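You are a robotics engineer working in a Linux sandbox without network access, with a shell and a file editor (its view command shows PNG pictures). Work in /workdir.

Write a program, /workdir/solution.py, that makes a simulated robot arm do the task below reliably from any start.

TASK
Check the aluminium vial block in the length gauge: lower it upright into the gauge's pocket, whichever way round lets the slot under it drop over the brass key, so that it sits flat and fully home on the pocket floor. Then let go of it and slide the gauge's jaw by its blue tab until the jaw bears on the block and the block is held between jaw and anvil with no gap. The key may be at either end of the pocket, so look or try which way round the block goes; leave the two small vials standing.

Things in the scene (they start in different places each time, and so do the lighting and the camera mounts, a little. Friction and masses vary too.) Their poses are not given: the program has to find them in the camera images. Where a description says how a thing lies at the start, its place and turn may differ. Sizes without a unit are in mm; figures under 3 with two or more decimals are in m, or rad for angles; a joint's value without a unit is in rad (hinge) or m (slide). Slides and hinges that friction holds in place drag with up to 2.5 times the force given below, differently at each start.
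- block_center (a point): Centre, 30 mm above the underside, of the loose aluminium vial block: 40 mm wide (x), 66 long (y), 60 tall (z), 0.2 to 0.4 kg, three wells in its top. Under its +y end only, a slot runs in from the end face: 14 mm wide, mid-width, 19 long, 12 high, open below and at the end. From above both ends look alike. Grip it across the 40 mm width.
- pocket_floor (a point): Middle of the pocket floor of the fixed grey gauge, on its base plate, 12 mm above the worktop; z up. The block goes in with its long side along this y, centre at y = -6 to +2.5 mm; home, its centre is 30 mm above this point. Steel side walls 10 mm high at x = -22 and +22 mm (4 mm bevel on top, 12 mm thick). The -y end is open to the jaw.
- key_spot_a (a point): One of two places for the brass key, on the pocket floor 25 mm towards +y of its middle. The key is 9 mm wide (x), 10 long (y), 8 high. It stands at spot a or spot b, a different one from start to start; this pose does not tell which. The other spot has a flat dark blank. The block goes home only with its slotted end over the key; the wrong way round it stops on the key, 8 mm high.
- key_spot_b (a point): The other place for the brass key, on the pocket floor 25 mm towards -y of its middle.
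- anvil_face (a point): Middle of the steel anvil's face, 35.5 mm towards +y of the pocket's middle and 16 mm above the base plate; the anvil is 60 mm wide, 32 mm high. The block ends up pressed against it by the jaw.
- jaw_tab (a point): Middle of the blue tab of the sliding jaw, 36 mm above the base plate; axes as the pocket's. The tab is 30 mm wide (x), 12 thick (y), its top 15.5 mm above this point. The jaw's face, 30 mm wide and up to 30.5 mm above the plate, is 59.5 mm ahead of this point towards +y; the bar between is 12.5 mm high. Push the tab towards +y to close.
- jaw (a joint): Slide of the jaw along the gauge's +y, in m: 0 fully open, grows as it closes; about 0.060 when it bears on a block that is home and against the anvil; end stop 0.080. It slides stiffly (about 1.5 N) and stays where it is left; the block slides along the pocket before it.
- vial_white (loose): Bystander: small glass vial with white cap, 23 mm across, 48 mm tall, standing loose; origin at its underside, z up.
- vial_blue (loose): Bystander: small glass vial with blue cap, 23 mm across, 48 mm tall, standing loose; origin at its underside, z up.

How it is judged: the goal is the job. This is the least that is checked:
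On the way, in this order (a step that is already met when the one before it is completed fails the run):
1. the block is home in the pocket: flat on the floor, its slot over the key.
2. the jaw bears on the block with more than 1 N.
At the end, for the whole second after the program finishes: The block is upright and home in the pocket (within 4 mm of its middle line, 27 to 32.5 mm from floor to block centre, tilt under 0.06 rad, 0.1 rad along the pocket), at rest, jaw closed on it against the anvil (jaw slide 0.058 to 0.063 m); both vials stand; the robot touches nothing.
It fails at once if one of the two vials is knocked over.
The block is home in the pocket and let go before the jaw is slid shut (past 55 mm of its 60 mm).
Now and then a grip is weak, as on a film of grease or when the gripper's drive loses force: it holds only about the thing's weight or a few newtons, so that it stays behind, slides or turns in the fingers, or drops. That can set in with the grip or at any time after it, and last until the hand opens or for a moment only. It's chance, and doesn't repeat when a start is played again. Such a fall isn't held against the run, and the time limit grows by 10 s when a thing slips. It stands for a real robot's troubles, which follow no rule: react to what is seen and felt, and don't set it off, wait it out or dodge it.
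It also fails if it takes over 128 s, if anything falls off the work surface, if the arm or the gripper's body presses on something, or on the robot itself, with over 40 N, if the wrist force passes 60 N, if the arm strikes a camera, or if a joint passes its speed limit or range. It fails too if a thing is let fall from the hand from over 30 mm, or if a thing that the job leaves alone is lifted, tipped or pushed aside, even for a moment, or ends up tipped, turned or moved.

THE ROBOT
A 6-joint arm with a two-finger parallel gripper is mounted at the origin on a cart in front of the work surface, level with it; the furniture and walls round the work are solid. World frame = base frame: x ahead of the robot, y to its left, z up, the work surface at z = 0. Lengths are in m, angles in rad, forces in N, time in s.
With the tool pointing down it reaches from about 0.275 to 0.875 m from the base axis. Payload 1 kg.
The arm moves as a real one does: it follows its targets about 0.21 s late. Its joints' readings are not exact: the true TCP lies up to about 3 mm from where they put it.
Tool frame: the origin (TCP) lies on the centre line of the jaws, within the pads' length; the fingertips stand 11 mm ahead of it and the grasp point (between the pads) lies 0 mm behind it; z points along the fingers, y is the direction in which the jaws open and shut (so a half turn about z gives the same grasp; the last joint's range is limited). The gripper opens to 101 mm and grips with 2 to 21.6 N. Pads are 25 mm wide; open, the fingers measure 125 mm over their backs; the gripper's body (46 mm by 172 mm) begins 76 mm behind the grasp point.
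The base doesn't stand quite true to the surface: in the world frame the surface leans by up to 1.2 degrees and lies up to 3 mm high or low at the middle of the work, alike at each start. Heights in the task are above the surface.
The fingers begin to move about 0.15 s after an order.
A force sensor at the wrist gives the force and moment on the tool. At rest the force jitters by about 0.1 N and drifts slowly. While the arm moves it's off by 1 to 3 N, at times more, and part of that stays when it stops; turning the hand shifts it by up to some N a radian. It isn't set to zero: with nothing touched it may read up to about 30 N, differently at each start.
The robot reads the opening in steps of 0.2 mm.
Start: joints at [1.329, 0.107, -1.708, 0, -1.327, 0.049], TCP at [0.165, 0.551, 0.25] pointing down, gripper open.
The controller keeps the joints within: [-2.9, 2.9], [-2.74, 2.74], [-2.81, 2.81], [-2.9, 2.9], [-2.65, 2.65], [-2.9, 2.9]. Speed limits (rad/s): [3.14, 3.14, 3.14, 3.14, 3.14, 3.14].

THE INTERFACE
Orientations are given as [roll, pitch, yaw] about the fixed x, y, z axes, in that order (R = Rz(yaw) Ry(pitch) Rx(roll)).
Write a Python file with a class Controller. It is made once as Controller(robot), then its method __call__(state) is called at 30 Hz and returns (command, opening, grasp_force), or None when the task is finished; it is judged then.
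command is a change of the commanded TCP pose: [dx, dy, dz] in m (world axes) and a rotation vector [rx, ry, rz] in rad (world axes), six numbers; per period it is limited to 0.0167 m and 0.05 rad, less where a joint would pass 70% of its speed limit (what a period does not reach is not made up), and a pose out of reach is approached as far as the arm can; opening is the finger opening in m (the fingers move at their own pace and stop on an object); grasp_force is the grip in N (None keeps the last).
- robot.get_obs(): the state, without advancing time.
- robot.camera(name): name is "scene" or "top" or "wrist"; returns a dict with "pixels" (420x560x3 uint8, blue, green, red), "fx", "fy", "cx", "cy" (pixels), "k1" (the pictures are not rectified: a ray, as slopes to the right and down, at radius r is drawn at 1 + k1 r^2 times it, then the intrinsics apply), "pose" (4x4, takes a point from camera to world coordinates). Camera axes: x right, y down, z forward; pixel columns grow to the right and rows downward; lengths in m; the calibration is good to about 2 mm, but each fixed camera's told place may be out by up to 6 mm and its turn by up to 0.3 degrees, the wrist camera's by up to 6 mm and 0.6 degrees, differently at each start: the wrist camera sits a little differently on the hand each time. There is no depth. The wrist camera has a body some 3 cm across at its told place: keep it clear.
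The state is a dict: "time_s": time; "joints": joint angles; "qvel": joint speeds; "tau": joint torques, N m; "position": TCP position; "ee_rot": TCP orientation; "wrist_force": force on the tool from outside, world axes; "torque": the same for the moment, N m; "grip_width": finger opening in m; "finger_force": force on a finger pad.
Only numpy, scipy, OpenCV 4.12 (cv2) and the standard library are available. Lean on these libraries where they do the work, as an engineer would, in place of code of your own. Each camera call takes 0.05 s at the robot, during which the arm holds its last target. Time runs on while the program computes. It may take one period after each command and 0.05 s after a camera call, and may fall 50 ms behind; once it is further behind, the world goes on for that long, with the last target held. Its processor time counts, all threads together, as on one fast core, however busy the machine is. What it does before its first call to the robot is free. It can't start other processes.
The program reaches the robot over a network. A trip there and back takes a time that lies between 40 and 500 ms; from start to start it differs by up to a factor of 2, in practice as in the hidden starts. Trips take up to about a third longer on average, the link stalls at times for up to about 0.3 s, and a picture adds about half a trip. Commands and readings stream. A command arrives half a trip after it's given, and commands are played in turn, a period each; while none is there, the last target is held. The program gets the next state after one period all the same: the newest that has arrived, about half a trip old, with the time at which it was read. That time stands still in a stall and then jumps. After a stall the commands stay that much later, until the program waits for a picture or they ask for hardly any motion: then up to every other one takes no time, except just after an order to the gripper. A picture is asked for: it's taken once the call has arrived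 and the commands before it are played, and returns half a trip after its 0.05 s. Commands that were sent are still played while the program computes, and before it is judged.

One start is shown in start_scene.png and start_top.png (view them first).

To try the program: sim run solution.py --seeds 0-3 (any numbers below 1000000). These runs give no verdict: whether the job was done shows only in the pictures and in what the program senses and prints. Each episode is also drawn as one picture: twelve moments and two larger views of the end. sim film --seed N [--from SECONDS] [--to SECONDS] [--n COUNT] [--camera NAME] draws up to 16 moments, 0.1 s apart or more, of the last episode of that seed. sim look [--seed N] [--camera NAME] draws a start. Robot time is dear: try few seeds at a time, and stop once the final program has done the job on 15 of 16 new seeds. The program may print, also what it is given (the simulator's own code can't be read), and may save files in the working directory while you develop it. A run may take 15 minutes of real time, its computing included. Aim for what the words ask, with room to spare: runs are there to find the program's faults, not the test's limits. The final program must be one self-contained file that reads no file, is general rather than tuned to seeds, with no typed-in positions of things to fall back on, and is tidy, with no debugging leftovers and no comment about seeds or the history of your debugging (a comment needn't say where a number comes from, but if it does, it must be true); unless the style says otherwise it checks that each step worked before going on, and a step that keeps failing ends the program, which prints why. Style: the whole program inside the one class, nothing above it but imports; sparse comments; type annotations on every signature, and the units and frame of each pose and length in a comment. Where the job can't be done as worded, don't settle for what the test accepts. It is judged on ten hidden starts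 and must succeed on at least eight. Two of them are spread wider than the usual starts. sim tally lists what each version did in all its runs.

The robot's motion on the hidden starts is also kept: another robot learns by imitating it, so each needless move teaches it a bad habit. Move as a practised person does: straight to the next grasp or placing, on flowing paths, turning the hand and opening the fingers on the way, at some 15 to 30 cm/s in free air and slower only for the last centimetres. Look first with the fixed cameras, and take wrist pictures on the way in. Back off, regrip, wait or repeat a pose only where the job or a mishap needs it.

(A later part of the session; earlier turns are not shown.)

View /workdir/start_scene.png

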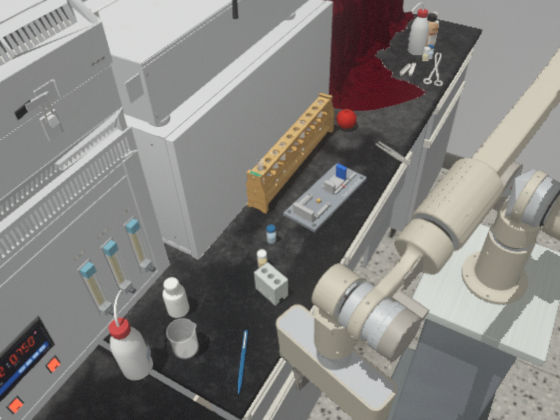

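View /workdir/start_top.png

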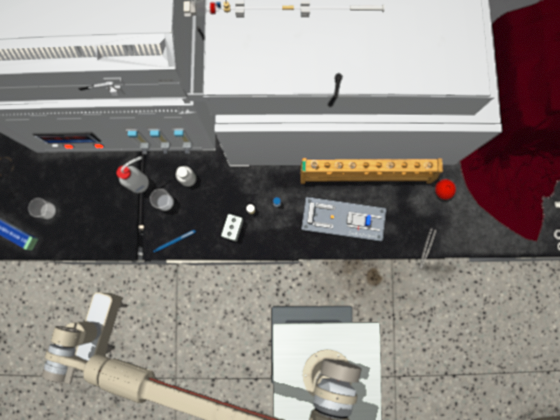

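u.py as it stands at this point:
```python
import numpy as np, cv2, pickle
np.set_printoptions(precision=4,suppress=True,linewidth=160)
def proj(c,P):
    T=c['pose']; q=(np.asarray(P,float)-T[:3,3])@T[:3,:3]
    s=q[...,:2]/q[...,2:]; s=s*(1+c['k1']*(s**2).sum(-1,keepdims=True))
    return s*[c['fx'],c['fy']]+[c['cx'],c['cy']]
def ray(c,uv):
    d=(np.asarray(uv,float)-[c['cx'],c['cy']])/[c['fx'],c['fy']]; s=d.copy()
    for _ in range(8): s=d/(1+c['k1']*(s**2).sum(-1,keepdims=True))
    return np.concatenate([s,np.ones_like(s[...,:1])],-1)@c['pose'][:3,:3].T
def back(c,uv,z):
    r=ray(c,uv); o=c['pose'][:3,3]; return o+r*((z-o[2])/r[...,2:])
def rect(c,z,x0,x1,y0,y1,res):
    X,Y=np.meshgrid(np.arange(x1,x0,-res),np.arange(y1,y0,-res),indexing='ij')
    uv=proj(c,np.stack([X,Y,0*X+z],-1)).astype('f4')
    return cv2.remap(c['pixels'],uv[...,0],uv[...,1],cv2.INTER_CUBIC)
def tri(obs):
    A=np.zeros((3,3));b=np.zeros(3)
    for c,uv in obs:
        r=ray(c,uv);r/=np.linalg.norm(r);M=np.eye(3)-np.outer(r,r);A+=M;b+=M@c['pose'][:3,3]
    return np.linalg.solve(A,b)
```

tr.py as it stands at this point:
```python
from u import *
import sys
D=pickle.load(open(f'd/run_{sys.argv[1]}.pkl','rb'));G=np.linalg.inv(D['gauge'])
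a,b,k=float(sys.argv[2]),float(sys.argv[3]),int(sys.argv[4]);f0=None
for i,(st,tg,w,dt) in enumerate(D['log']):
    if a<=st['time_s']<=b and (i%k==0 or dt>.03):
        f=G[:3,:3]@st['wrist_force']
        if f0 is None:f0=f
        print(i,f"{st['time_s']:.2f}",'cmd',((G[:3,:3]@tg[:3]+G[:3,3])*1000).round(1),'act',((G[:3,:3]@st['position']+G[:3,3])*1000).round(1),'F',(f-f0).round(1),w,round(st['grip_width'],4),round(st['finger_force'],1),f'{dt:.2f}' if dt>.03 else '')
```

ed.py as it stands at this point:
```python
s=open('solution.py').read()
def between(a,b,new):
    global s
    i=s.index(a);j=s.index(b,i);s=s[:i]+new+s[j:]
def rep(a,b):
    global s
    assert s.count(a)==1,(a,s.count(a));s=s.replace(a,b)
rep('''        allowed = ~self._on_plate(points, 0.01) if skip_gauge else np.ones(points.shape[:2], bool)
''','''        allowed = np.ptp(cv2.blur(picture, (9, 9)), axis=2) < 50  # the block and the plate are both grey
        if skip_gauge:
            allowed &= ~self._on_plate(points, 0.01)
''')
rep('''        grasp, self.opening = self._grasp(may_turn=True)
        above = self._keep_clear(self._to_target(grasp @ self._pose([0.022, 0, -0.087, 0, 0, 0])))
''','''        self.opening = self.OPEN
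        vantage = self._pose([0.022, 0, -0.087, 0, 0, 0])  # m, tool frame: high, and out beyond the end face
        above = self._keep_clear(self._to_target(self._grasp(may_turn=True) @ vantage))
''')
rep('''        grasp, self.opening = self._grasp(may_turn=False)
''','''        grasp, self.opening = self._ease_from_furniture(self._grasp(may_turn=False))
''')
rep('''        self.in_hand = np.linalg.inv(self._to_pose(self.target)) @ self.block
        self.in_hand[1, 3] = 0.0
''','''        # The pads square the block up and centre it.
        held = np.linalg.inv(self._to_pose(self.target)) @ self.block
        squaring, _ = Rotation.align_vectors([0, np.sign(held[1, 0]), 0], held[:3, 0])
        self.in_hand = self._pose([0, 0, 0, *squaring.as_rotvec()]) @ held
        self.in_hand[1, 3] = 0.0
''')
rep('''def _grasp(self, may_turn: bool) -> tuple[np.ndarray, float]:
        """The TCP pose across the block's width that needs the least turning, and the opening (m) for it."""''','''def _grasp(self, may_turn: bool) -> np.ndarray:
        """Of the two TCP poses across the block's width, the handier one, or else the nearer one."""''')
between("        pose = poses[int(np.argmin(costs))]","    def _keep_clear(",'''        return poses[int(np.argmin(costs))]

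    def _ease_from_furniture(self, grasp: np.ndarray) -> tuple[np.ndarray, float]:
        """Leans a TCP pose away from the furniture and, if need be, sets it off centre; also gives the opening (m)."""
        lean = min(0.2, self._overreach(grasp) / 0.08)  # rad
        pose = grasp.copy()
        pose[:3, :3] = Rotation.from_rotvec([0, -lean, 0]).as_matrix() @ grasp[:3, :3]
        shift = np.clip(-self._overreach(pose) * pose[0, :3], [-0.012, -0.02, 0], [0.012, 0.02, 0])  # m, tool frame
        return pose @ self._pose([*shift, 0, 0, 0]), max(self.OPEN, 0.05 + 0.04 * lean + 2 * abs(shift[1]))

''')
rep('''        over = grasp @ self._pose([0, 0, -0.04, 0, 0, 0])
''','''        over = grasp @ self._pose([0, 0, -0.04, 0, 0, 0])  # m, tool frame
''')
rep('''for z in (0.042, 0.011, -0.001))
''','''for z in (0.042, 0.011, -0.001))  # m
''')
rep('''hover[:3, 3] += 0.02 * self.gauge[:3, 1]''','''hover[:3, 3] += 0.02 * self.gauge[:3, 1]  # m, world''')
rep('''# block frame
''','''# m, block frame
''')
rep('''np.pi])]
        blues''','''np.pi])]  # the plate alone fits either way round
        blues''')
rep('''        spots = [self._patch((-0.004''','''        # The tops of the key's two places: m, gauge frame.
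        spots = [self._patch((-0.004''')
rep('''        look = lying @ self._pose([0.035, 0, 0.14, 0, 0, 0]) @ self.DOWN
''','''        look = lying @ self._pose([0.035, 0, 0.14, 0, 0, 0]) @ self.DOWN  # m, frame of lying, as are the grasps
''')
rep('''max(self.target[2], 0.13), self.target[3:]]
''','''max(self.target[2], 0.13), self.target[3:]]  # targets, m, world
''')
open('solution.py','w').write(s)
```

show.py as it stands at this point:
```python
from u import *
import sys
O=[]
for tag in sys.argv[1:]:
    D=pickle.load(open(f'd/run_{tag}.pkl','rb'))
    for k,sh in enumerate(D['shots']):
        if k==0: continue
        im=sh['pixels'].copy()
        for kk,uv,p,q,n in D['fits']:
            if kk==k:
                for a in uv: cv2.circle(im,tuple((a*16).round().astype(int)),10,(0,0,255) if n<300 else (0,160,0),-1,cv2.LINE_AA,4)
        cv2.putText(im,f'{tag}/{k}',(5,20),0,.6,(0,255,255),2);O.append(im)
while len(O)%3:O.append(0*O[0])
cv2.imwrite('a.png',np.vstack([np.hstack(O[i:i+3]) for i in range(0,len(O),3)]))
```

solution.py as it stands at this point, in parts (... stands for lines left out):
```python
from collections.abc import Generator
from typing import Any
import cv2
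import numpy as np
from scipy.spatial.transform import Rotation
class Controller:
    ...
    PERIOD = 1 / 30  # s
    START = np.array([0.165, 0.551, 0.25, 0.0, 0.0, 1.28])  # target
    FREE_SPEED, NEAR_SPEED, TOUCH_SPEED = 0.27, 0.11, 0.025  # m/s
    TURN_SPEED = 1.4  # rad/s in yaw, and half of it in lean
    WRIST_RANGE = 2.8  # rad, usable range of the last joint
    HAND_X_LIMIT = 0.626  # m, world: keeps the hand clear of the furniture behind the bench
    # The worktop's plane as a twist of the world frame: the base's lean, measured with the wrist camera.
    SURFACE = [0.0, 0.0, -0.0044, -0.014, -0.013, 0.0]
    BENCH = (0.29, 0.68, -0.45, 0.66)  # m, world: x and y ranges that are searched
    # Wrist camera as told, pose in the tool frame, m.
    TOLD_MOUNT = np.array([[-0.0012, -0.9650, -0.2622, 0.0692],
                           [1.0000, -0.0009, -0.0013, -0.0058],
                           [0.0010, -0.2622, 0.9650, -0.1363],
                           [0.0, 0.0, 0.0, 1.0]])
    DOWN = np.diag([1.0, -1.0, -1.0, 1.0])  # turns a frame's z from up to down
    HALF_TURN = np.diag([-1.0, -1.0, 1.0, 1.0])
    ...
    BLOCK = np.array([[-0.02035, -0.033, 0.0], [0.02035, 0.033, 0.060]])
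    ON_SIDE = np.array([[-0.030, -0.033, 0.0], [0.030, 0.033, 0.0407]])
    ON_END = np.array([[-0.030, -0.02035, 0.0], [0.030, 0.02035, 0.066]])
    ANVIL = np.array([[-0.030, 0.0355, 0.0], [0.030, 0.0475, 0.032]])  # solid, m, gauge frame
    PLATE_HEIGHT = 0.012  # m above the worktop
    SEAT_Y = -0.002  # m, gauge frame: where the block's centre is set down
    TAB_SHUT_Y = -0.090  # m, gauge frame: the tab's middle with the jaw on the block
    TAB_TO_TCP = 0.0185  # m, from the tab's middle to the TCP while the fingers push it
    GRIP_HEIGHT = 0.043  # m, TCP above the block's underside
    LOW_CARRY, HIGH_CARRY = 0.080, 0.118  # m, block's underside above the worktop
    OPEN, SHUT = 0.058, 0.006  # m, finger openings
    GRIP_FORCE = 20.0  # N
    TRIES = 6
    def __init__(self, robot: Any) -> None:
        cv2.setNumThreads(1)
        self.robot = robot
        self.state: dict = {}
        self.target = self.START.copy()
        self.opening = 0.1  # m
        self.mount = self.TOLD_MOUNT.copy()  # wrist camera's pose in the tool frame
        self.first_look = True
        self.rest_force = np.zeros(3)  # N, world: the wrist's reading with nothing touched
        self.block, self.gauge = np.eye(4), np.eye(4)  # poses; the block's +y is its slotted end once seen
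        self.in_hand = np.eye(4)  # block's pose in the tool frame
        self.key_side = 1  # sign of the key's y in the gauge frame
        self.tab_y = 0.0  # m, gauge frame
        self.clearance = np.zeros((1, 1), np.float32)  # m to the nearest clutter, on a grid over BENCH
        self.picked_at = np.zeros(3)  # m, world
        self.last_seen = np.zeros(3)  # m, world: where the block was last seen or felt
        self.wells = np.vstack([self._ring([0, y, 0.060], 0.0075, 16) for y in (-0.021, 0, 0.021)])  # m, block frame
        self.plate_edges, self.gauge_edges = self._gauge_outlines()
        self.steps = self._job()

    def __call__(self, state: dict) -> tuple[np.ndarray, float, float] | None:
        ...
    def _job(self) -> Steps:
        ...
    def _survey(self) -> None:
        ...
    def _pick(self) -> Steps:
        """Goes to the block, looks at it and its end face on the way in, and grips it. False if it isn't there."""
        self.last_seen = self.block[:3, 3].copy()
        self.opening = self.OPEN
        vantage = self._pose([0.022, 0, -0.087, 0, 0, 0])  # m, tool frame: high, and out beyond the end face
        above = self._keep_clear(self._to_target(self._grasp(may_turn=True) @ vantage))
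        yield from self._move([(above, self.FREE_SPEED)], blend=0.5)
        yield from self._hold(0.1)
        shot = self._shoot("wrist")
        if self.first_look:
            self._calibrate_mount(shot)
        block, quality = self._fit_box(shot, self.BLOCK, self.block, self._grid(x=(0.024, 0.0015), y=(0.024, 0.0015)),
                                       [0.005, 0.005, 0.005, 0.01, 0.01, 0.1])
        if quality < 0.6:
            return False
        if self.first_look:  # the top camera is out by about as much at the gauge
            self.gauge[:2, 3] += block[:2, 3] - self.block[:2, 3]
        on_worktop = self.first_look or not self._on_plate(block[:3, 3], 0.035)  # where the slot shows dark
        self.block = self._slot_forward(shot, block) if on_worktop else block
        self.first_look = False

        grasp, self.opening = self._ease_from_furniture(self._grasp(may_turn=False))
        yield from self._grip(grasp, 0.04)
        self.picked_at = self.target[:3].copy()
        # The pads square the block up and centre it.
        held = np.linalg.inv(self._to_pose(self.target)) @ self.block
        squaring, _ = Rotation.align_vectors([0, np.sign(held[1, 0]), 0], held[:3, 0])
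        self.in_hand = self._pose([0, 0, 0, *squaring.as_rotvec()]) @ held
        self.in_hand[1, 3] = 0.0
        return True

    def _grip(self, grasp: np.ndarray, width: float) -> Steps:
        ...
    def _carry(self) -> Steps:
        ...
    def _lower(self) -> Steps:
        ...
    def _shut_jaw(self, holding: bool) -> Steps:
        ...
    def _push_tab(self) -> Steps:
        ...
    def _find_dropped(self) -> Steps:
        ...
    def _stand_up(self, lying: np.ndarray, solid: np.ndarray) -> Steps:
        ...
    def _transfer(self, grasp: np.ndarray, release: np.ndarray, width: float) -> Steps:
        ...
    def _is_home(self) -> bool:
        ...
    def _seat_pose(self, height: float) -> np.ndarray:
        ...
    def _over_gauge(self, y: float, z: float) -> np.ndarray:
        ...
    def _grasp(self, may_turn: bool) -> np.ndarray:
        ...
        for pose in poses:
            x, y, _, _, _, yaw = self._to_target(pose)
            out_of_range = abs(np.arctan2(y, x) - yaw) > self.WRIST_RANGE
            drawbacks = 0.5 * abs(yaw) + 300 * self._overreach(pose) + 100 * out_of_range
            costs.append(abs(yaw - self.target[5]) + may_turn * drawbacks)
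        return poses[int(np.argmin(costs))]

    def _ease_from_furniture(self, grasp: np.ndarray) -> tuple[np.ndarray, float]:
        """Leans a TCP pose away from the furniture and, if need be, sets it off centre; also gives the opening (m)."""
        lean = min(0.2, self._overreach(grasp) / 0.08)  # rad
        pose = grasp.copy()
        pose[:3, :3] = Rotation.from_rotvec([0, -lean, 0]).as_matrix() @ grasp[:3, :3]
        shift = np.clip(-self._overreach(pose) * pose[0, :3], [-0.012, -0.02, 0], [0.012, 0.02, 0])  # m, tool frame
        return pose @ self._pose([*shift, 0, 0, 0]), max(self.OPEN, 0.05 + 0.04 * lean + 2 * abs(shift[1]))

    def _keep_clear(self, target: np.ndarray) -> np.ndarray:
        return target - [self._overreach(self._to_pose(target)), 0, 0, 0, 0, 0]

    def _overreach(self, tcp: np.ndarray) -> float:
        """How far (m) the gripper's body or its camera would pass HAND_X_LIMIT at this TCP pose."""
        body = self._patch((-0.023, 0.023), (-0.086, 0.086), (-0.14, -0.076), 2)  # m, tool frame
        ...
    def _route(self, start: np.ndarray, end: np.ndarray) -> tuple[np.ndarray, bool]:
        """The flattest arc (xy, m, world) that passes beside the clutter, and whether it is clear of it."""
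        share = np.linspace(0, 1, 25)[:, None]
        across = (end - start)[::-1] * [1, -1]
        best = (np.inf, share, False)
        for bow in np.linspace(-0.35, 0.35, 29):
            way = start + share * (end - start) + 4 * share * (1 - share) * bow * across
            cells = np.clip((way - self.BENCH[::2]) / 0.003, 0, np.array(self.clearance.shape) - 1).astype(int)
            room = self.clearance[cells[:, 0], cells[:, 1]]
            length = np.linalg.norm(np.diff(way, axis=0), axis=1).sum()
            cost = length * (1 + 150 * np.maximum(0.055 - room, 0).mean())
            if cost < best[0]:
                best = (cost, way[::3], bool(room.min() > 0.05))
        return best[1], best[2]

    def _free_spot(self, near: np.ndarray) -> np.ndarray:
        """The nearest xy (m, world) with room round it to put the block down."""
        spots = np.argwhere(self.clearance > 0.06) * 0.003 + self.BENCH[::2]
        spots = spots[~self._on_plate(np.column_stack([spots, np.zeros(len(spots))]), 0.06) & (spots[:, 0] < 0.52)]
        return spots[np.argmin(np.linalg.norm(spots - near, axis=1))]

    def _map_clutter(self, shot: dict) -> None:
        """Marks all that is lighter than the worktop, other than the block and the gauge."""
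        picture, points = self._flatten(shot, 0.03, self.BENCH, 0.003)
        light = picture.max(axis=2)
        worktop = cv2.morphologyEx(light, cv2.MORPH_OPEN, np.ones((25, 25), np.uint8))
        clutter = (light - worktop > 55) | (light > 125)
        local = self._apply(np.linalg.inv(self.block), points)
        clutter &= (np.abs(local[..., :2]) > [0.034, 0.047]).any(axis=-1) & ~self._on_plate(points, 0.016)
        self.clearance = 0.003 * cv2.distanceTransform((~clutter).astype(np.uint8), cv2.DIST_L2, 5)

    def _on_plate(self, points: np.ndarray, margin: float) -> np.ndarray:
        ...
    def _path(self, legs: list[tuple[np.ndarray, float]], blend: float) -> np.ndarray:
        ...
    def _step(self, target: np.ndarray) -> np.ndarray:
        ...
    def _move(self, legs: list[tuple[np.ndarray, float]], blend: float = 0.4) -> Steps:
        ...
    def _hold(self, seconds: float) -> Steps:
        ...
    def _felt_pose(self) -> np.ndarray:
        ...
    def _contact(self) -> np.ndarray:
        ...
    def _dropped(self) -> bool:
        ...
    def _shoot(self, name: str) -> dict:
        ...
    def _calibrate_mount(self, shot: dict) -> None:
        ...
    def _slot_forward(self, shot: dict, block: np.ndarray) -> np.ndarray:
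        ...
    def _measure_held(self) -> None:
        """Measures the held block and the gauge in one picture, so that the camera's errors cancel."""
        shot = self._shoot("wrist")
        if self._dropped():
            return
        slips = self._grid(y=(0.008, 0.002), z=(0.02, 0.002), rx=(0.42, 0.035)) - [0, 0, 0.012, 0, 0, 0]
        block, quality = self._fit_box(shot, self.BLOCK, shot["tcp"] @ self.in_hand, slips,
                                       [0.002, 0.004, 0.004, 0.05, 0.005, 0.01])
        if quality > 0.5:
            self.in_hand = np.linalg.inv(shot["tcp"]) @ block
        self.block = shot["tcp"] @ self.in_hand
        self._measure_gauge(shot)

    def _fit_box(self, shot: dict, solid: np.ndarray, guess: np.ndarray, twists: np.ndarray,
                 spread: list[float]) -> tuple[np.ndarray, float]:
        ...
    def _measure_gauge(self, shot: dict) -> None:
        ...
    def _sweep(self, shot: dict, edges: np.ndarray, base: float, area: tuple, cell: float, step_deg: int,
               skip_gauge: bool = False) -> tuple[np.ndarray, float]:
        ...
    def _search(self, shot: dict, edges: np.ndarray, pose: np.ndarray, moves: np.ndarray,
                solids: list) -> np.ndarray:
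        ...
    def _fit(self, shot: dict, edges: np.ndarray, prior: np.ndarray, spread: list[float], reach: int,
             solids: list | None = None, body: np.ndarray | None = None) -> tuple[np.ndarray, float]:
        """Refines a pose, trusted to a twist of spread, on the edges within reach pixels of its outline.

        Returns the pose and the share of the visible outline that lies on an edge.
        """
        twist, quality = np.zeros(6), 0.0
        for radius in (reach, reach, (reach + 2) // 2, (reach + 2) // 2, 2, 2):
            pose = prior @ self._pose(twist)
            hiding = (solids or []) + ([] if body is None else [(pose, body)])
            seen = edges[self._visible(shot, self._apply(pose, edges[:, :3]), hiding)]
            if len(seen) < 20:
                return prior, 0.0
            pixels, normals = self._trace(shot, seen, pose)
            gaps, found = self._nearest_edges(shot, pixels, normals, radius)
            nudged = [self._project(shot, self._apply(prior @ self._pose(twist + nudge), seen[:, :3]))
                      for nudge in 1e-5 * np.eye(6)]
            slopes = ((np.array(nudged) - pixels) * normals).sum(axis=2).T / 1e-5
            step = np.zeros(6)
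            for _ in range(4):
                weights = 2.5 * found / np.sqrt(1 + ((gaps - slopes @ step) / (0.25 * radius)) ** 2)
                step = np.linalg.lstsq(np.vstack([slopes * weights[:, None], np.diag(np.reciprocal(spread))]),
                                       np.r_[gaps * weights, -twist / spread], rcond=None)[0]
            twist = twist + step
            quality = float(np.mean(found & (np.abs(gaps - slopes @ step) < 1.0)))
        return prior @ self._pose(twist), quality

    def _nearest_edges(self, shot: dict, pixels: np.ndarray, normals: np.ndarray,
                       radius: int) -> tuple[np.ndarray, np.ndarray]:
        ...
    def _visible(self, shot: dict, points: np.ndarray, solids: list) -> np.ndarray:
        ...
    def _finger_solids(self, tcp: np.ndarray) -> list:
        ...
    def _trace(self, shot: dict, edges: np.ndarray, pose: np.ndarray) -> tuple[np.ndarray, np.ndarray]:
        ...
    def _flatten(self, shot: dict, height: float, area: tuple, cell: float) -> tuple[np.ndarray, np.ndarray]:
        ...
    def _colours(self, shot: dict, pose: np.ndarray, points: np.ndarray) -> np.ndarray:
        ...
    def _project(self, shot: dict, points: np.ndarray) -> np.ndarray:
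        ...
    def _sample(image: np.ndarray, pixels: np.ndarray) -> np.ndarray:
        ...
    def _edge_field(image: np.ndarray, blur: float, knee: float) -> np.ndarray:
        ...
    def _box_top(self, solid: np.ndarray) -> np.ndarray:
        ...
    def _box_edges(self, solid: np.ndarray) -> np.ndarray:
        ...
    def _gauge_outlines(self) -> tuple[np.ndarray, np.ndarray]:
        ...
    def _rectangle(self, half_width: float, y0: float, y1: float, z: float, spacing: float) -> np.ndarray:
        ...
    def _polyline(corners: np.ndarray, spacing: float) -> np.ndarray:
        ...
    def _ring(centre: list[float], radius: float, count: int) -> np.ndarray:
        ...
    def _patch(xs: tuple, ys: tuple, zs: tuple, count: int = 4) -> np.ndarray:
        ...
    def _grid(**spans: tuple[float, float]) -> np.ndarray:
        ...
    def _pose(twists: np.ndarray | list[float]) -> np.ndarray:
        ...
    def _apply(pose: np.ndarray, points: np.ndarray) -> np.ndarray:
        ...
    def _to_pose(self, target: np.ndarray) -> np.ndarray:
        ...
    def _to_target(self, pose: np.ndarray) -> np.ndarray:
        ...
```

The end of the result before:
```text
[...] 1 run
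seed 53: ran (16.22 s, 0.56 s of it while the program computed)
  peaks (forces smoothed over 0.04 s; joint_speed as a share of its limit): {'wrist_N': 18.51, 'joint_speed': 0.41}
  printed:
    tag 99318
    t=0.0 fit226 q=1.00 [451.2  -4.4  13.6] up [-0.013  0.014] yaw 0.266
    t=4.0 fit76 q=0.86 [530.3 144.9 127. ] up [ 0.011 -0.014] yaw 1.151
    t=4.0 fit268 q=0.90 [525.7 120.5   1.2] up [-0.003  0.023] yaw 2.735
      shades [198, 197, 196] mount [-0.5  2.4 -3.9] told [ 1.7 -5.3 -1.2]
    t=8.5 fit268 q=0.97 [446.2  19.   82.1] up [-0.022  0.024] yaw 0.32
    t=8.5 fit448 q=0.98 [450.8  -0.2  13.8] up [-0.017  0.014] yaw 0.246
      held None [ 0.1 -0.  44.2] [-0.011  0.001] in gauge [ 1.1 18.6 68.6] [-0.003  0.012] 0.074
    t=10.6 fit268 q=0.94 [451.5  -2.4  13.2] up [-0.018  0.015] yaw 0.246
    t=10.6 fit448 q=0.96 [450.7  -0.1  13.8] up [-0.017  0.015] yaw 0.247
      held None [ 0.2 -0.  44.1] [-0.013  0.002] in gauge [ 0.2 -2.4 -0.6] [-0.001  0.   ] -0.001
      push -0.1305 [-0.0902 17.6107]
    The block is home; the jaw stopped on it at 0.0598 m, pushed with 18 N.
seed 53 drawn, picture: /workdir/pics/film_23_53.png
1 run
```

```bash
cd /workdir; python3 - <<'E'
from u import *
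for t in (54622,49033):
    D=pickle.load(open(f'd/run_{t}.pkl','rb'));print([(round(s['state']['grip_width'],4),round(s['state']['finger_force'],1)) for s in D['shots']])
    D['shots']=D['shots'][:7];pickle.dump(D,open(f'd/run_{t}b.pkl','wb'))
E
python3 show.py 54622b 49033b; python3 tr.py 54622 4.8 11.5 4 | cut -c1-130
```

View /workdir/a.png

```text
[(0.1008, 0.0), (0.058, 0.0), (0.0428, 18.5), (0.0421, 19.1), (0.0421, 18.9), (0.04, 20.0), (0.04, 19.9), (0.0398, 20.0), (0.0398, 20.0), (0.04, 20.0), (0.04, 20.0), (0.04, 20.0), (0.0398, 20.0), (0.04, 20.0)]
[(0.1008, 0.0), (0.058, 0.0), (0.0439, 17.9), (0.0421, 19.0), (0.0421, 18.8), (0.0419, 19.2), (0.0419, 19.0), (0.0417, 18.9)]
96 4.95 cmd [174.9 181.9  34.7] act [169.3 197.2 105.3] F [0. 0. 0.] 0.058 0.058 0.0 
100 5.06 cmd [174.9 181.9  34.6] act [169.1 191.6  91.6] F [0.7 0.4 0.9] 0.0 0.058 0.0 
104 5.22 cmd [174.9 181.9  34.6] act [169.1 185.2  70.5] F [-1.4 -0.3 -0.4] 0.0 0.058 0.0 
108 5.34 cmd [174.9 181.8  36.6] act [171.5 183.5  56.8] F [ 0.   0.5 -0.4] 0.0 0.058 0.0 
112 5.47 cmd [175.  181.5  48.7] act [173.2 182.6  44.3] F [-0.1  0.3 -1.3] 0.0 0.058 0.0 
116 5.61 cmd [175.2 180.9  71.7] act [174.2 182.1  37.2] F [-0.5 -0.7 -0. ] 0.0 0.058 0.0 
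120 5.74 cmd [175.5 180.1 103.4] act [175.  182.1  35.4] F [-0.3  0.3 -0.1] 0.0 0.0512 0.0 
124 5.88 cmd [174.  176.5 130.4] act [175.1 182.2  35.2] F [-0.9 -0.2  0.7] 0.0 0.0428 18.9 
128 6.00 cmd [168.6 167.4 146.5] act [175.1 182.2  35.2] F [ 0.1  0.  -0.9] 0.0 0.0428 18.8 
132 6.14 cmd [159.1 153.2 151.6] act [168.4 179.7  37.5] F [-1.1 -0.5 -6.3] 0.0 0.0428 18.6 
136 6.24 cmd [147.3 136.6 151.3] act [169.4 179.6  50.5] F [-0.2 -2.4 -6. ] 0.0 0.0428 18.6 
140 6.40 cmd [134.8 120.8 151. ] act [174.9 180.   86.9] F [-0.  -1.4 -4. ] 0.0 0.0428 18.6 
144 6.54 cmd [121.6 105.7 150.7] act [174.2 177.9 116.9] F [-0.5 -1.4 -3.3] 0.0 0.0428 18.6 
148 6.67 cmd [107.7  91.4 150.5] act [170.9 171.2 138. ] F [-0.9 -0.9 -2. ] 0.0 0.0428 18.6 
152 6.80 cmd [ 93.1  77.8 150.2] act [164.8 160.5 149.1] F [-0.3 -0.4 -3.8] 0.0 0.0428 18.6 
156 6.94 cmd [ 77.9  64.8 150. ] act [153.  144.1 151.8] F [-0.1  0.2 -2.8] 0.0 0.0428 18.6 
160 7.07 cmd [ 62.   52.7 149.9] act [141.4 129.2 151.8] F [ 0.7 -0.8 -3. ] 0.0 0.0428 18.5 
164 7.18 cmd [ 45.4  41.2 148.9] act [130.6 115.7 152.2] F [-1.  -0.7 -4.8] 0.0 0.0428 18.5 
168 7.31 cmd [ 28.1  30.7 140.9] act [118.  101.8 152.1] F [-2.4 -1.7 -4.5] 0.0 0.0428 18.5 
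172 7.46 cmd [ 12.8  22.3 128.2] act [102.3  85.9 152.1] F [-1.6 -3.1 -3. ] 0.0 0.0428 18.5 
176 7.59 cmd [  3.3  17.4 116.3] act [ 87.7  72.6 152.1] F [-0.7 -3.6 -4.5] 0.0 0.0428 18.5 
180 7.71 cmd [ -0.2  15.7 111.4] act [ 74.3  61.5 152.1] F [-0.9 -3.5 -4.5] 0.0 0.0428 18.5 
184 7.86 cmd [ -0.2  15.3 111. ] act [ 56.4  48.3 151.9] F [-1.1 -1.5 -4.3] 0.0 0.0428 18.5 0.13
188 8.89 cmd [  0.2  10.4 104.5] act [  0.1  15.7 111.5] F [-2.2 -2.6 -4.7] 0.0 0.0428 18.5 
192 9.02 cmd [ 0.9  2.3 91.1] act [ -0.   15.7 111.2] F [-1.9 -2.8 -4.3] 0.0 0.0428 18.5 
196 9.14 cmd [ 1.2 -1.1 76.4] act [ -0.3  15.6 111. ] F [-2.2 -2.9 -4.1] 0.0 0.0428 18.5 
200 9.25 cmd [ 1.2 -1.1 63.4] act [ -0.3  15.6 111. ] F [-2.4 -2.9 -4. ] 0.0 0.0428 18.5 
204 9.42 cmd [ 1.2 -1.1 56. ] act [ -0.3  15.2 110.7] F [-2.2 -2.6 -3.8] 0.0 0.0428 18.5 
208 9.56 cmd [ 1.2 -1.1 52.5] act [  0.8  11.5 106.3] F [-2.2 -2.1 -2.7] 0.0 0.0428 18.5 
212 9.69 cmd [ 1.2 -1.1 49.2] act [ 0.9  5.1 95. ] F [-3.4 -3.8 -3.7] 0.0 0.0428 18.5 
216 9.82 cmd [ 1.2 -1.1 47. ] act [ 0.6  0.9 81.6] F [-3.4 -2.  -4.8] 0.0 0.0428 18.5 
220 9.96 cmd [ 1.2 -1.1 46.4] act [ 0.6 -0.7 67.7] F [-2.9 -3.  -4.6] 0.0 0.0428 18.5 
224 10.05 cmd [ 1.2 -1.1 46.4] act [ 0.6 -1.  61. ] F [-2.3 -2.7 -4.7] 0.0 0.0428 18.5 
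226 10.12 cmd [ 1.2 -1.1 47.1] act [ 0.7 -1.1 57.7] F [-2.4 -2.7 -3.7] 0.0 0.0428 18.5 0.10
228 11.02 cmd [ 1.3 -1.2 50.5] act [ 5.  -2.8 53.2] F [-6.9 -3.1 12.9] 0.0 0.0421 19.1 
232 11.15 cmd [ 1.4 -1.6 65.3] act [ 5.  -2.9 53.1] F [-6.9 -3.  12.8] 0.0 0.0421 19.1 
236 11.29 cmd [ 1.6 -2.2 87.8] act [ 5.  -2.8 53.1] F [-7.2 -2.9 12.7] 0.0 0.0421 19.1 
240 11.43 cmd [  1.7  -2.6 106.5] act [ 5.  -2.8 53.2] F [-7.  -2.9 12.6] 0.0 0.0421 19.1
```

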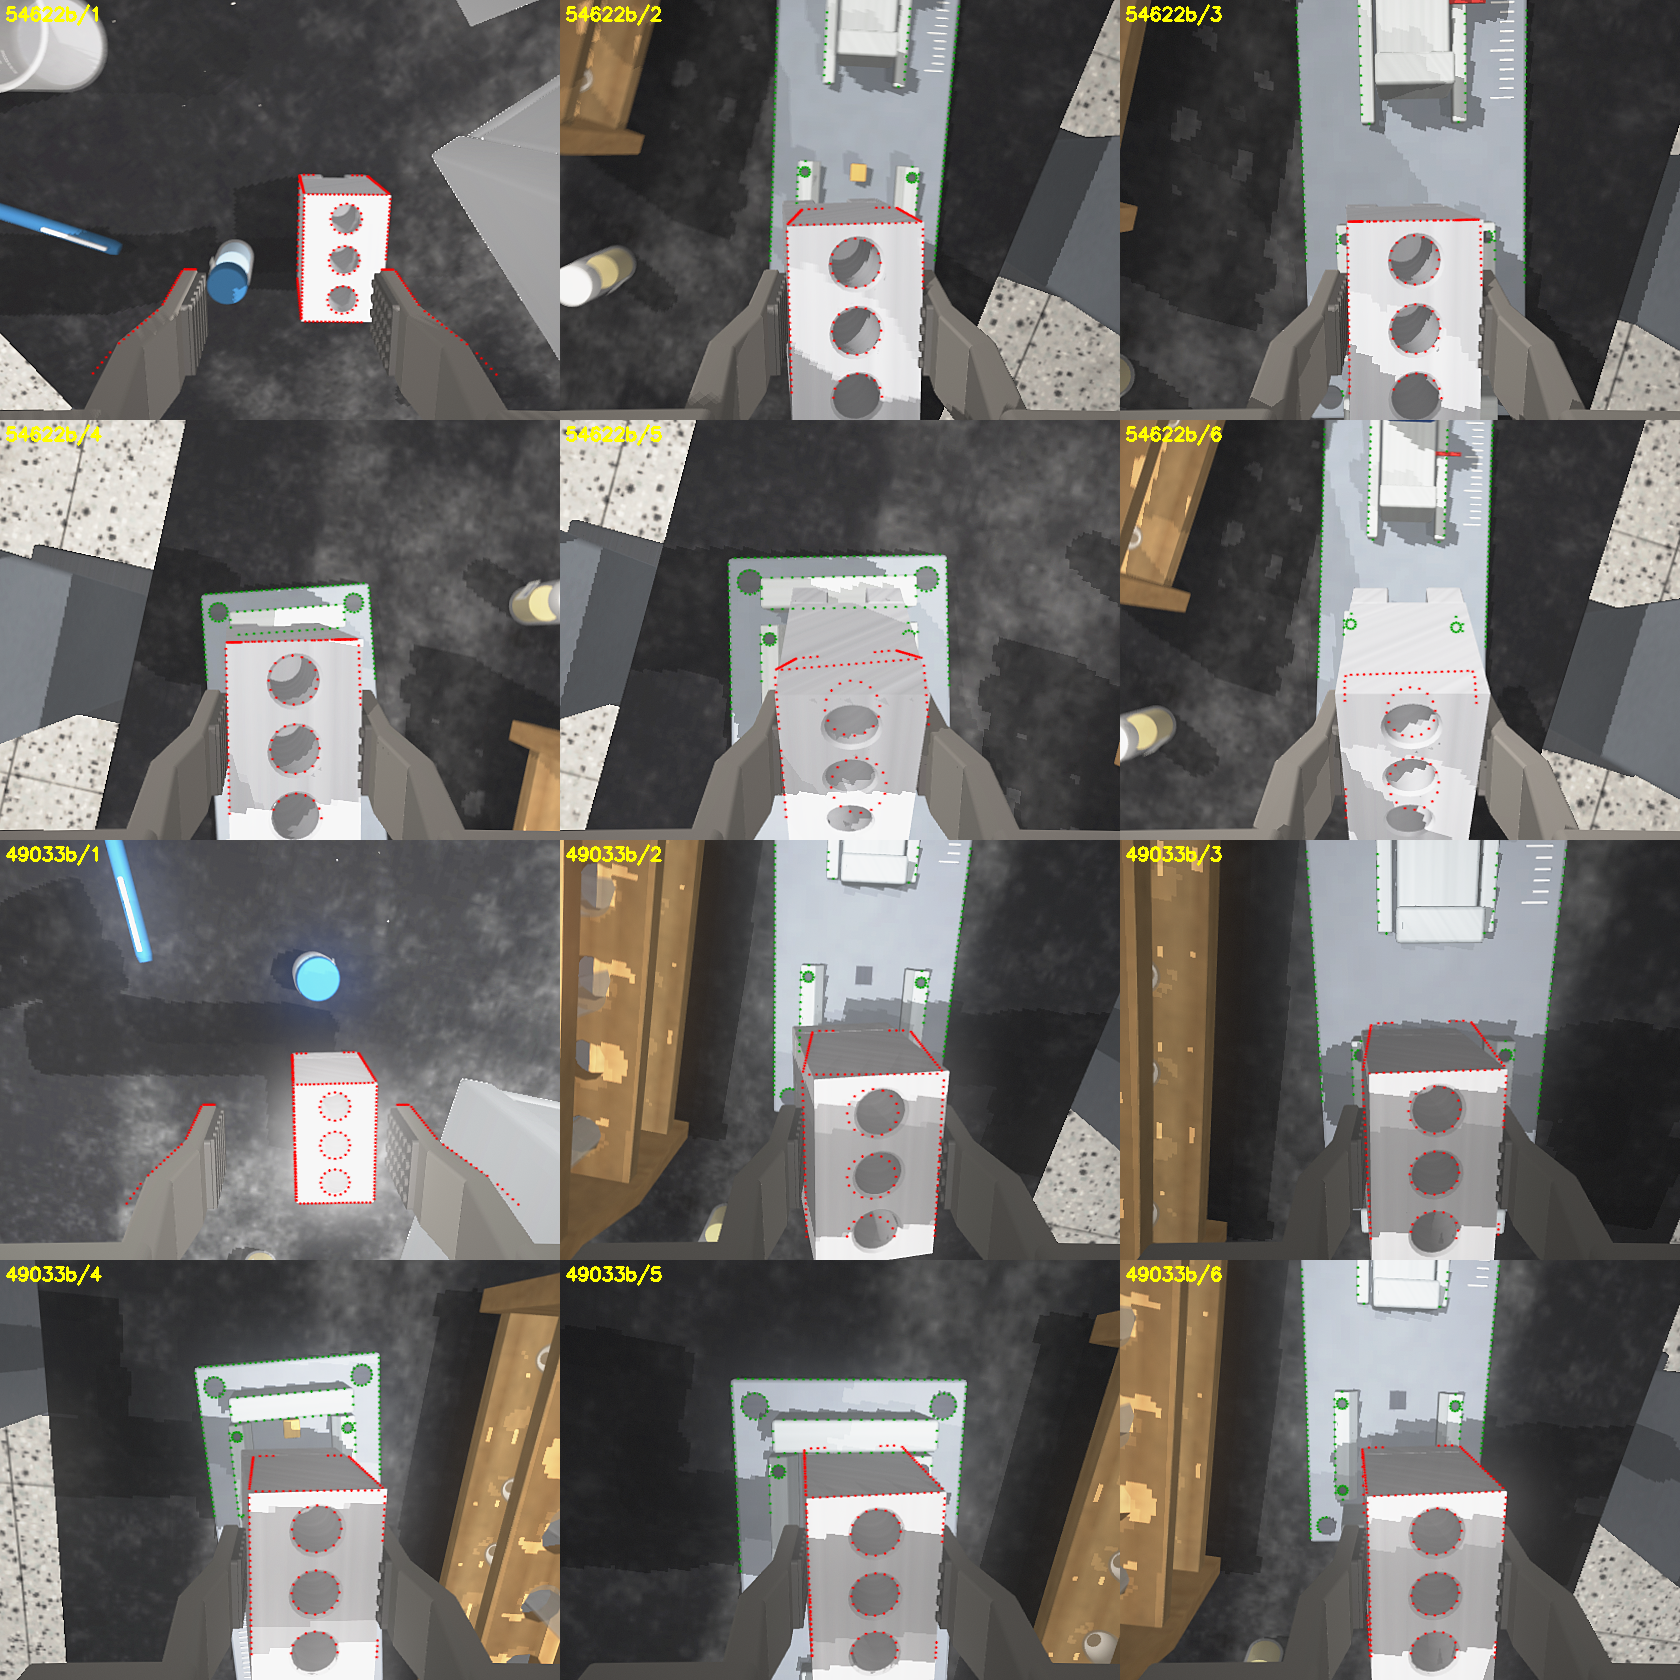

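```bash
cd /workdir; cat > ed.py <<'E'
s=open('solution.py').read()
def between(a,b,new):
    global s
    i=s.index(a);j=s.index(b,i);s=s[:i]+new+s[j:]
def rep(a,b):
    global s
    assert s.count(a)==1,(a,s.count(a));s=s.replace(a,b)
between("        # The pads square the block up","        self.in_hand[1, 3] = 0.0",'''        self.in_hand = np.linalg.inv(self._to_pose(self.target)) @ self.block
''')
rep("self.in_hand[1, 3] = 0.0","self.in_hand[1, 3] = 0.0  # the fingers centre it")
rep("self._ease_from_furniture(self._grasp","self._make_room(self._grasp")
between("    def _ease_from_furniture(","    def _keep_clear(",'''    def _make_room(self, grasp: np.ndarray) -> tuple[np.ndarray, float]:
        """Sets a TCP pose off centre where the furniture or clutter is in the way; also gives the opening (m)."""
        best = (np.inf, grasp, self.OPEN)
        shifts = self._grid(x=(0.012, 0.004), y=(0.022, 0.002))  # m, tool frame
        efforts = np.abs(shifts[:, :2]) @ [0.2, 0.1]
        for index in np.argsort(efforts):
            if efforts[index] >= best[0]:
                break
            pose = grasp @ self._pose(shifts[index])
            opening = max(self.OPEN, 0.05 + 2 * abs(shifts[index, 1]))
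            back = opening / 2 + 0.008
            room = self._room(self._apply(pose, self._patch((-0.012, 0.012), (-back, back), (0, 0), 5))).min()
            cost = efforts[index] + self._overreach(pose) + 3 * max(0.0, 0.007 - room)
            if cost < best[0]:
                best = (cost, pose, opening)
        return best[1], best[2]

''')
rep('''            cells = np.clip((way - self.BENCH[::2]) / 0.003, 0, np.array(self.clearance.shape) - 1).astype(int)
            room = self.clearance[cells[:, 0], cells[:, 1]]
''','''            room = self._room(way)
''')
rep('''    def _free_spot(''','''    def _room(self, points: np.ndarray) -> np.ndarray:
        """Level distance (m) from points (m, world) to the nearest clutter."""
        return self._sample(self.clearance, (points[None, :, 1::-1] - self.map_corner[::-1]) / self.MAP_CELL)[0]

    def _free_spot(''')
rep("* 0.003 + self.BENCH[::2]","* self.MAP_CELL + self.map_corner")
rep("self._flatten(shot, 0.03, self.BENCH, 0.003)","self._flatten(shot, 0.03, self.BENCH, self.MAP_CELL)")
rep("self.clearance = 0.003 * cv2","self.clearance = self.MAP_CELL * cv2")
rep('''    # Wrist camera as told''','''    MAP_CELL = 0.003  # m
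    # Wrist camera as told''')
rep('''        self.picked_at = np.zeros(3)''','''        self.map_corner = np.array(self.BENCH[::2])  # m, world: xy of that grid's first cell
        self.picked_at = np.zeros(3)''')
rep('''        if self.first_look:  # the top camera is out by about as much at the gauge
            self.gauge[:2, 3] += block[:2, 3] - self.block[:2, 3]
''','''        if self.first_look:  # the top camera is out by about as much for all that it saw
            self.gauge[:2, 3] += block[:2, 3] - self.block[:2, 3]
            self.map_corner += block[:2, 3] - self.block[:2, 3]
''')
between("        slips = self._grid(","        self.block = shot[\"tcp\"] @ self.in_hand",'''        spread = [0.002, 0.004, 0.004, 0.05, 0.03, 0.02]
        slips = self._grid(x=(0.003, 0.0015), y=(0.012, 0.0015), z=(0.021, 0.003)) - [0, 0, 0.012, 0, 0, 0]
        block, quality = self._fit_box(shot, self.BLOCK, shot["tcp"] @ self.in_hand, slips, spread)
        wedged = self.state["grip_width"] > 0.041
        if quality < 0.72 or wedged:  # it may have turned in the fingers
            for turn in self._grid(rx=(0.15 * wedged, 0.15), ry=(0.6, 0.1)):
                guess = shot["tcp"] @ self._pose(turn) @ self.in_hand
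                turned, match = self._fit_box(shot, self.BLOCK, guess, slips, spread)
                if match > quality:
                    block, quality = turned, match
        if quality > 0.55:
            self.in_hand = np.linalg.inv(shot["tcp"]) @ block
''')
rep('''            pixels, normals = self._trace(shot, seen, pose)
            gaps''','''            pixels, normals = self._trace(shot, seen, pose)
            _, apart = np.unique(np.round(pixels / 3) @ [1, 1000], return_index=True)  # thins foreshortened edges
            seen, pixels, normals = seen[apart], pixels[apart], normals[apart]
            gaps''')
open('solution.py','w').write(s)
E
python3 ed.py; cat > t_h.py <<'E'
from u import *
import time,sys,glob
from solution import Controller
class R:
    def camera(s,n): return dict(s.sh,pose=s.sh['tcp']@Controller.TOLD_MOUNT)
    def get_obs(s): return s.sh['state']
class C(Controller):
    def _measure_gauge(s,sh): s.shot=sh
    def _fit_box(s,*a):
        r=super()._fit_box(*a);s.q.append(r[1]);return r
O=[]
for tag in sys.argv[2:]:
    D=pickle.load(open(f'd/run_{tag}.pkl','rb'));r=R();c=C(r);c.mount=D['mount']
    for k,sh in enumerate(D['shots'][:7]):
        if k<2 or not .038<sh['state']['grip_width']<.046: continue
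        r.sh=sh;c.q=[]
        if k==2 or sys.argv[1]=='reset': c.in_hand=np.linalg.inv(c._pose([0,0,.043,0,0,np.pi/2])@c.DOWN)
        t=time.time();c._measure_held();print(tag,k,f'{time.time()-t:.2f} q0={c.q[0]:.2f} q={max(c.q):.2f} n={len(c.q)}',(c.in_hand[:3,3]*1e3).round(1),c.in_hand[:2,2].round(3))
        E=c._apply(c.block,c._box_edges(c.BLOCK)[:,:3]);v=c._visible(c.shot,E,c._finger_solids(sh['tcp'])+[(c.block,c.BLOCK)]);im=sh['pixels'].copy()
        for a in proj(c.shot,E[v]): cv2.circle(im,tuple((a*16).round().astype(int)),8,(0,0,255),-1,cv2.LINE_AA,4)
        im=cv2.resize(im[150:,190:420],None,fx=1.6,fy=1.6);cv2.putText(im,f'{tag}/{k}',(5,20),0,.6,(0,255,255),2);O.append(im)
while len(O)%5:O.append(0*O[0])
cv2.imwrite('a.png',np.vstack([np.hstack(O[i:i+5]) for i in range(0,len(O),5)]))
E
python3 t_h.py reset 24788 56920 44405 60949 74310 7261 32649 99318 42058;  python3 t_h.py reset 54622 49033; python3 t_h.py keep 54622 49033
```

View /workdir/a.png

```text
24788 2 0.04 q0=0.91 q=0.91 n=1 [-0.9 -0.  46.1] [-0.007  0.002]
24788 3 0.03 q0=0.94 q=0.94 n=1 [-0.8  0.  46. ] [-0.008  0.001]
56920 2 0.03 q0=0.96 q=0.96 n=1 [-0.5 -0.1 45.5] [-0.007  0.002]
56920 3 0.03 q0=0.86 q=0.86 n=1 [-0.8  0.  45.4] [-0.    -0.001]
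44405 2 0.02 q0=0.74 q=0.74 n=1 [ 7.6  0.3 43.6] [-0.001 -0.003]
44405 3 0.03 q0=0.78 q=0.78 n=1 [ 7.4  0.3 43.5] [ 0.004 -0.003]
60949 2 0.03 q0=0.92 q=0.92 n=1 [-0.2 -0.  44.4] [-0.016  0.001]
60949 3 0.03 q0=0.83 q=0.83 n=1 [-0.1 -0.2 44.3] [-0.017  0.003]
74310 2 0.02 q0=0.94 q=0.94 n=1 [-0.4  0.3 46.8] [-0.016 -0.003]
74310 3 0.03 q0=0.84 q=0.84 n=1 [-0.3  0.2 46.7] [-0.018 -0.003]
7261 2 0.02 q0=0.81 q=0.81 n=1 [ 2.8 -0.2 59.8] [-0.003  0.003]
7261 3 0.03 q0=0.88 q=0.88 n=1 [ 3.2 -0.1 61.3] [-0.013  0.003]
32649 2 0.03 q0=0.93 q=0.93 n=1 [ 0.4  0.1 43.2] [-0.004 -0.001]
32649 3 0.03 q0=0.74 q=0.74 n=1 [ 2.4 -1.8 42.9] [-0.036  0.032]
32649 4 0.03 q0=0.93 q=0.93 n=1 [ 0.4  0.1 43.4] [-0.008  0.001]
32649 5 0.03 q0=0.88 q=0.88 n=1 [ 0.3  0.1 43.5] [-0.007  0.   ]
99318 2 0.03 q0=0.96 q=0.96 n=1 [ 0.2 -0.  44.1] [-0.012  0.002]
99318 3 0.03 q0=0.95 q=0.95 n=1 [ 0.3 -0.1 44.1] [-0.013  0.002]
42058 3 0.03 q0=0.88 q=0.88 n=1 [ 0.4 -0.  44.2] [-0.014  0.   ]
42058 4 0.02 q0=0.84 q=0.84 n=1 [ 0.3 -0.1 44.1] [-0.011  0.001]
54622 2 0.71 q0=0.74 q=0.92 n=40 [-4.9 -6.9 45.4] [0.102 0.151]
54622 3 0.66 q0=0.82 q=0.90 n=40 [-7.1 -5.  45. ] [0.154 0.115]
54622 4 0.67 q0=0.47 q=0.95 n=40 [-6.7 -5.5 44.8] [0.147 0.119]
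54622 5 0.21 q0=0.35 q=0.79 n=14 [12.7 -0.5 41.2] [-0.308  0.01 ]
54622 6 0.21 q0=0.30 q=0.77 n=14 [13.1 -0.4 41.2] [-0.32   0.008]
49033 2 0.66 q0=0.59 q=0.93 n=40 [ 1.4 -9.3 45.8] [-0.059  0.205]
49033 3 0.68 q0=0.78 q=0.97 n=40 [-0.8 -5.4 45.3] [-0.006  0.123]
49033 4 0.65 q0=0.81 q=0.91 n=40 [-0.8 -5.5 45.3] [-0.005  0.124]
49033 5 0.71 q0=0.64 q=0.87 n=40 [ 0.9 -4.9 45.1] [-0.044  0.111]
49033 6 0.70 q0=0.97 q=0.97 n=40 [ 0.4 -4.6 45.3] [-0.033  0.105]
54622 2 0.74 q0=0.74 q=0.92 n=40 [-4.9 -6.9 45.4] [0.102 0.151]
54622 3 0.71 q0=0.90 q=0.91 n=40 [-7.1 -5.  45. ] [0.153 0.114]
54622 4 0.73 q0=0.95 q=0.95 n=40 [-6.7 -5.3 44.9] [0.147 0.117]
54622 5 0.24 q0=0.18 q=0.58 n=14 [13.5 -3.1 40.5] [-0.317  0.057]
54622 6 0.02 q0=0.78 q=0.78 n=1 [13.1 -0.4 41.2] [-0.32   0.009]
49033 2 0.67 q0=0.59 q=0.93 n=40 [ 1.4 -9.3 45.8] [-0.059  0.205]
49033 3 0.72 q0=0.69 q=0.97 n=40 [-0.8 -5.4 45.2] [-0.006  0.123]
49033 4 0.67 q0=0.91 q=0.91 n=40 [-0.8 -5.5 45.3] [-0.005  0.123]
49033 5 0.68 q0=0.85 q=0.86 n=40 [ 0.9 -4.9 45.1] [-0.044  0.11 ]
49033 6 0.68 q0=0.97 q=0.97 n=40 [ 0.4 -4.6 45.3] [-0.033  0.106]
```

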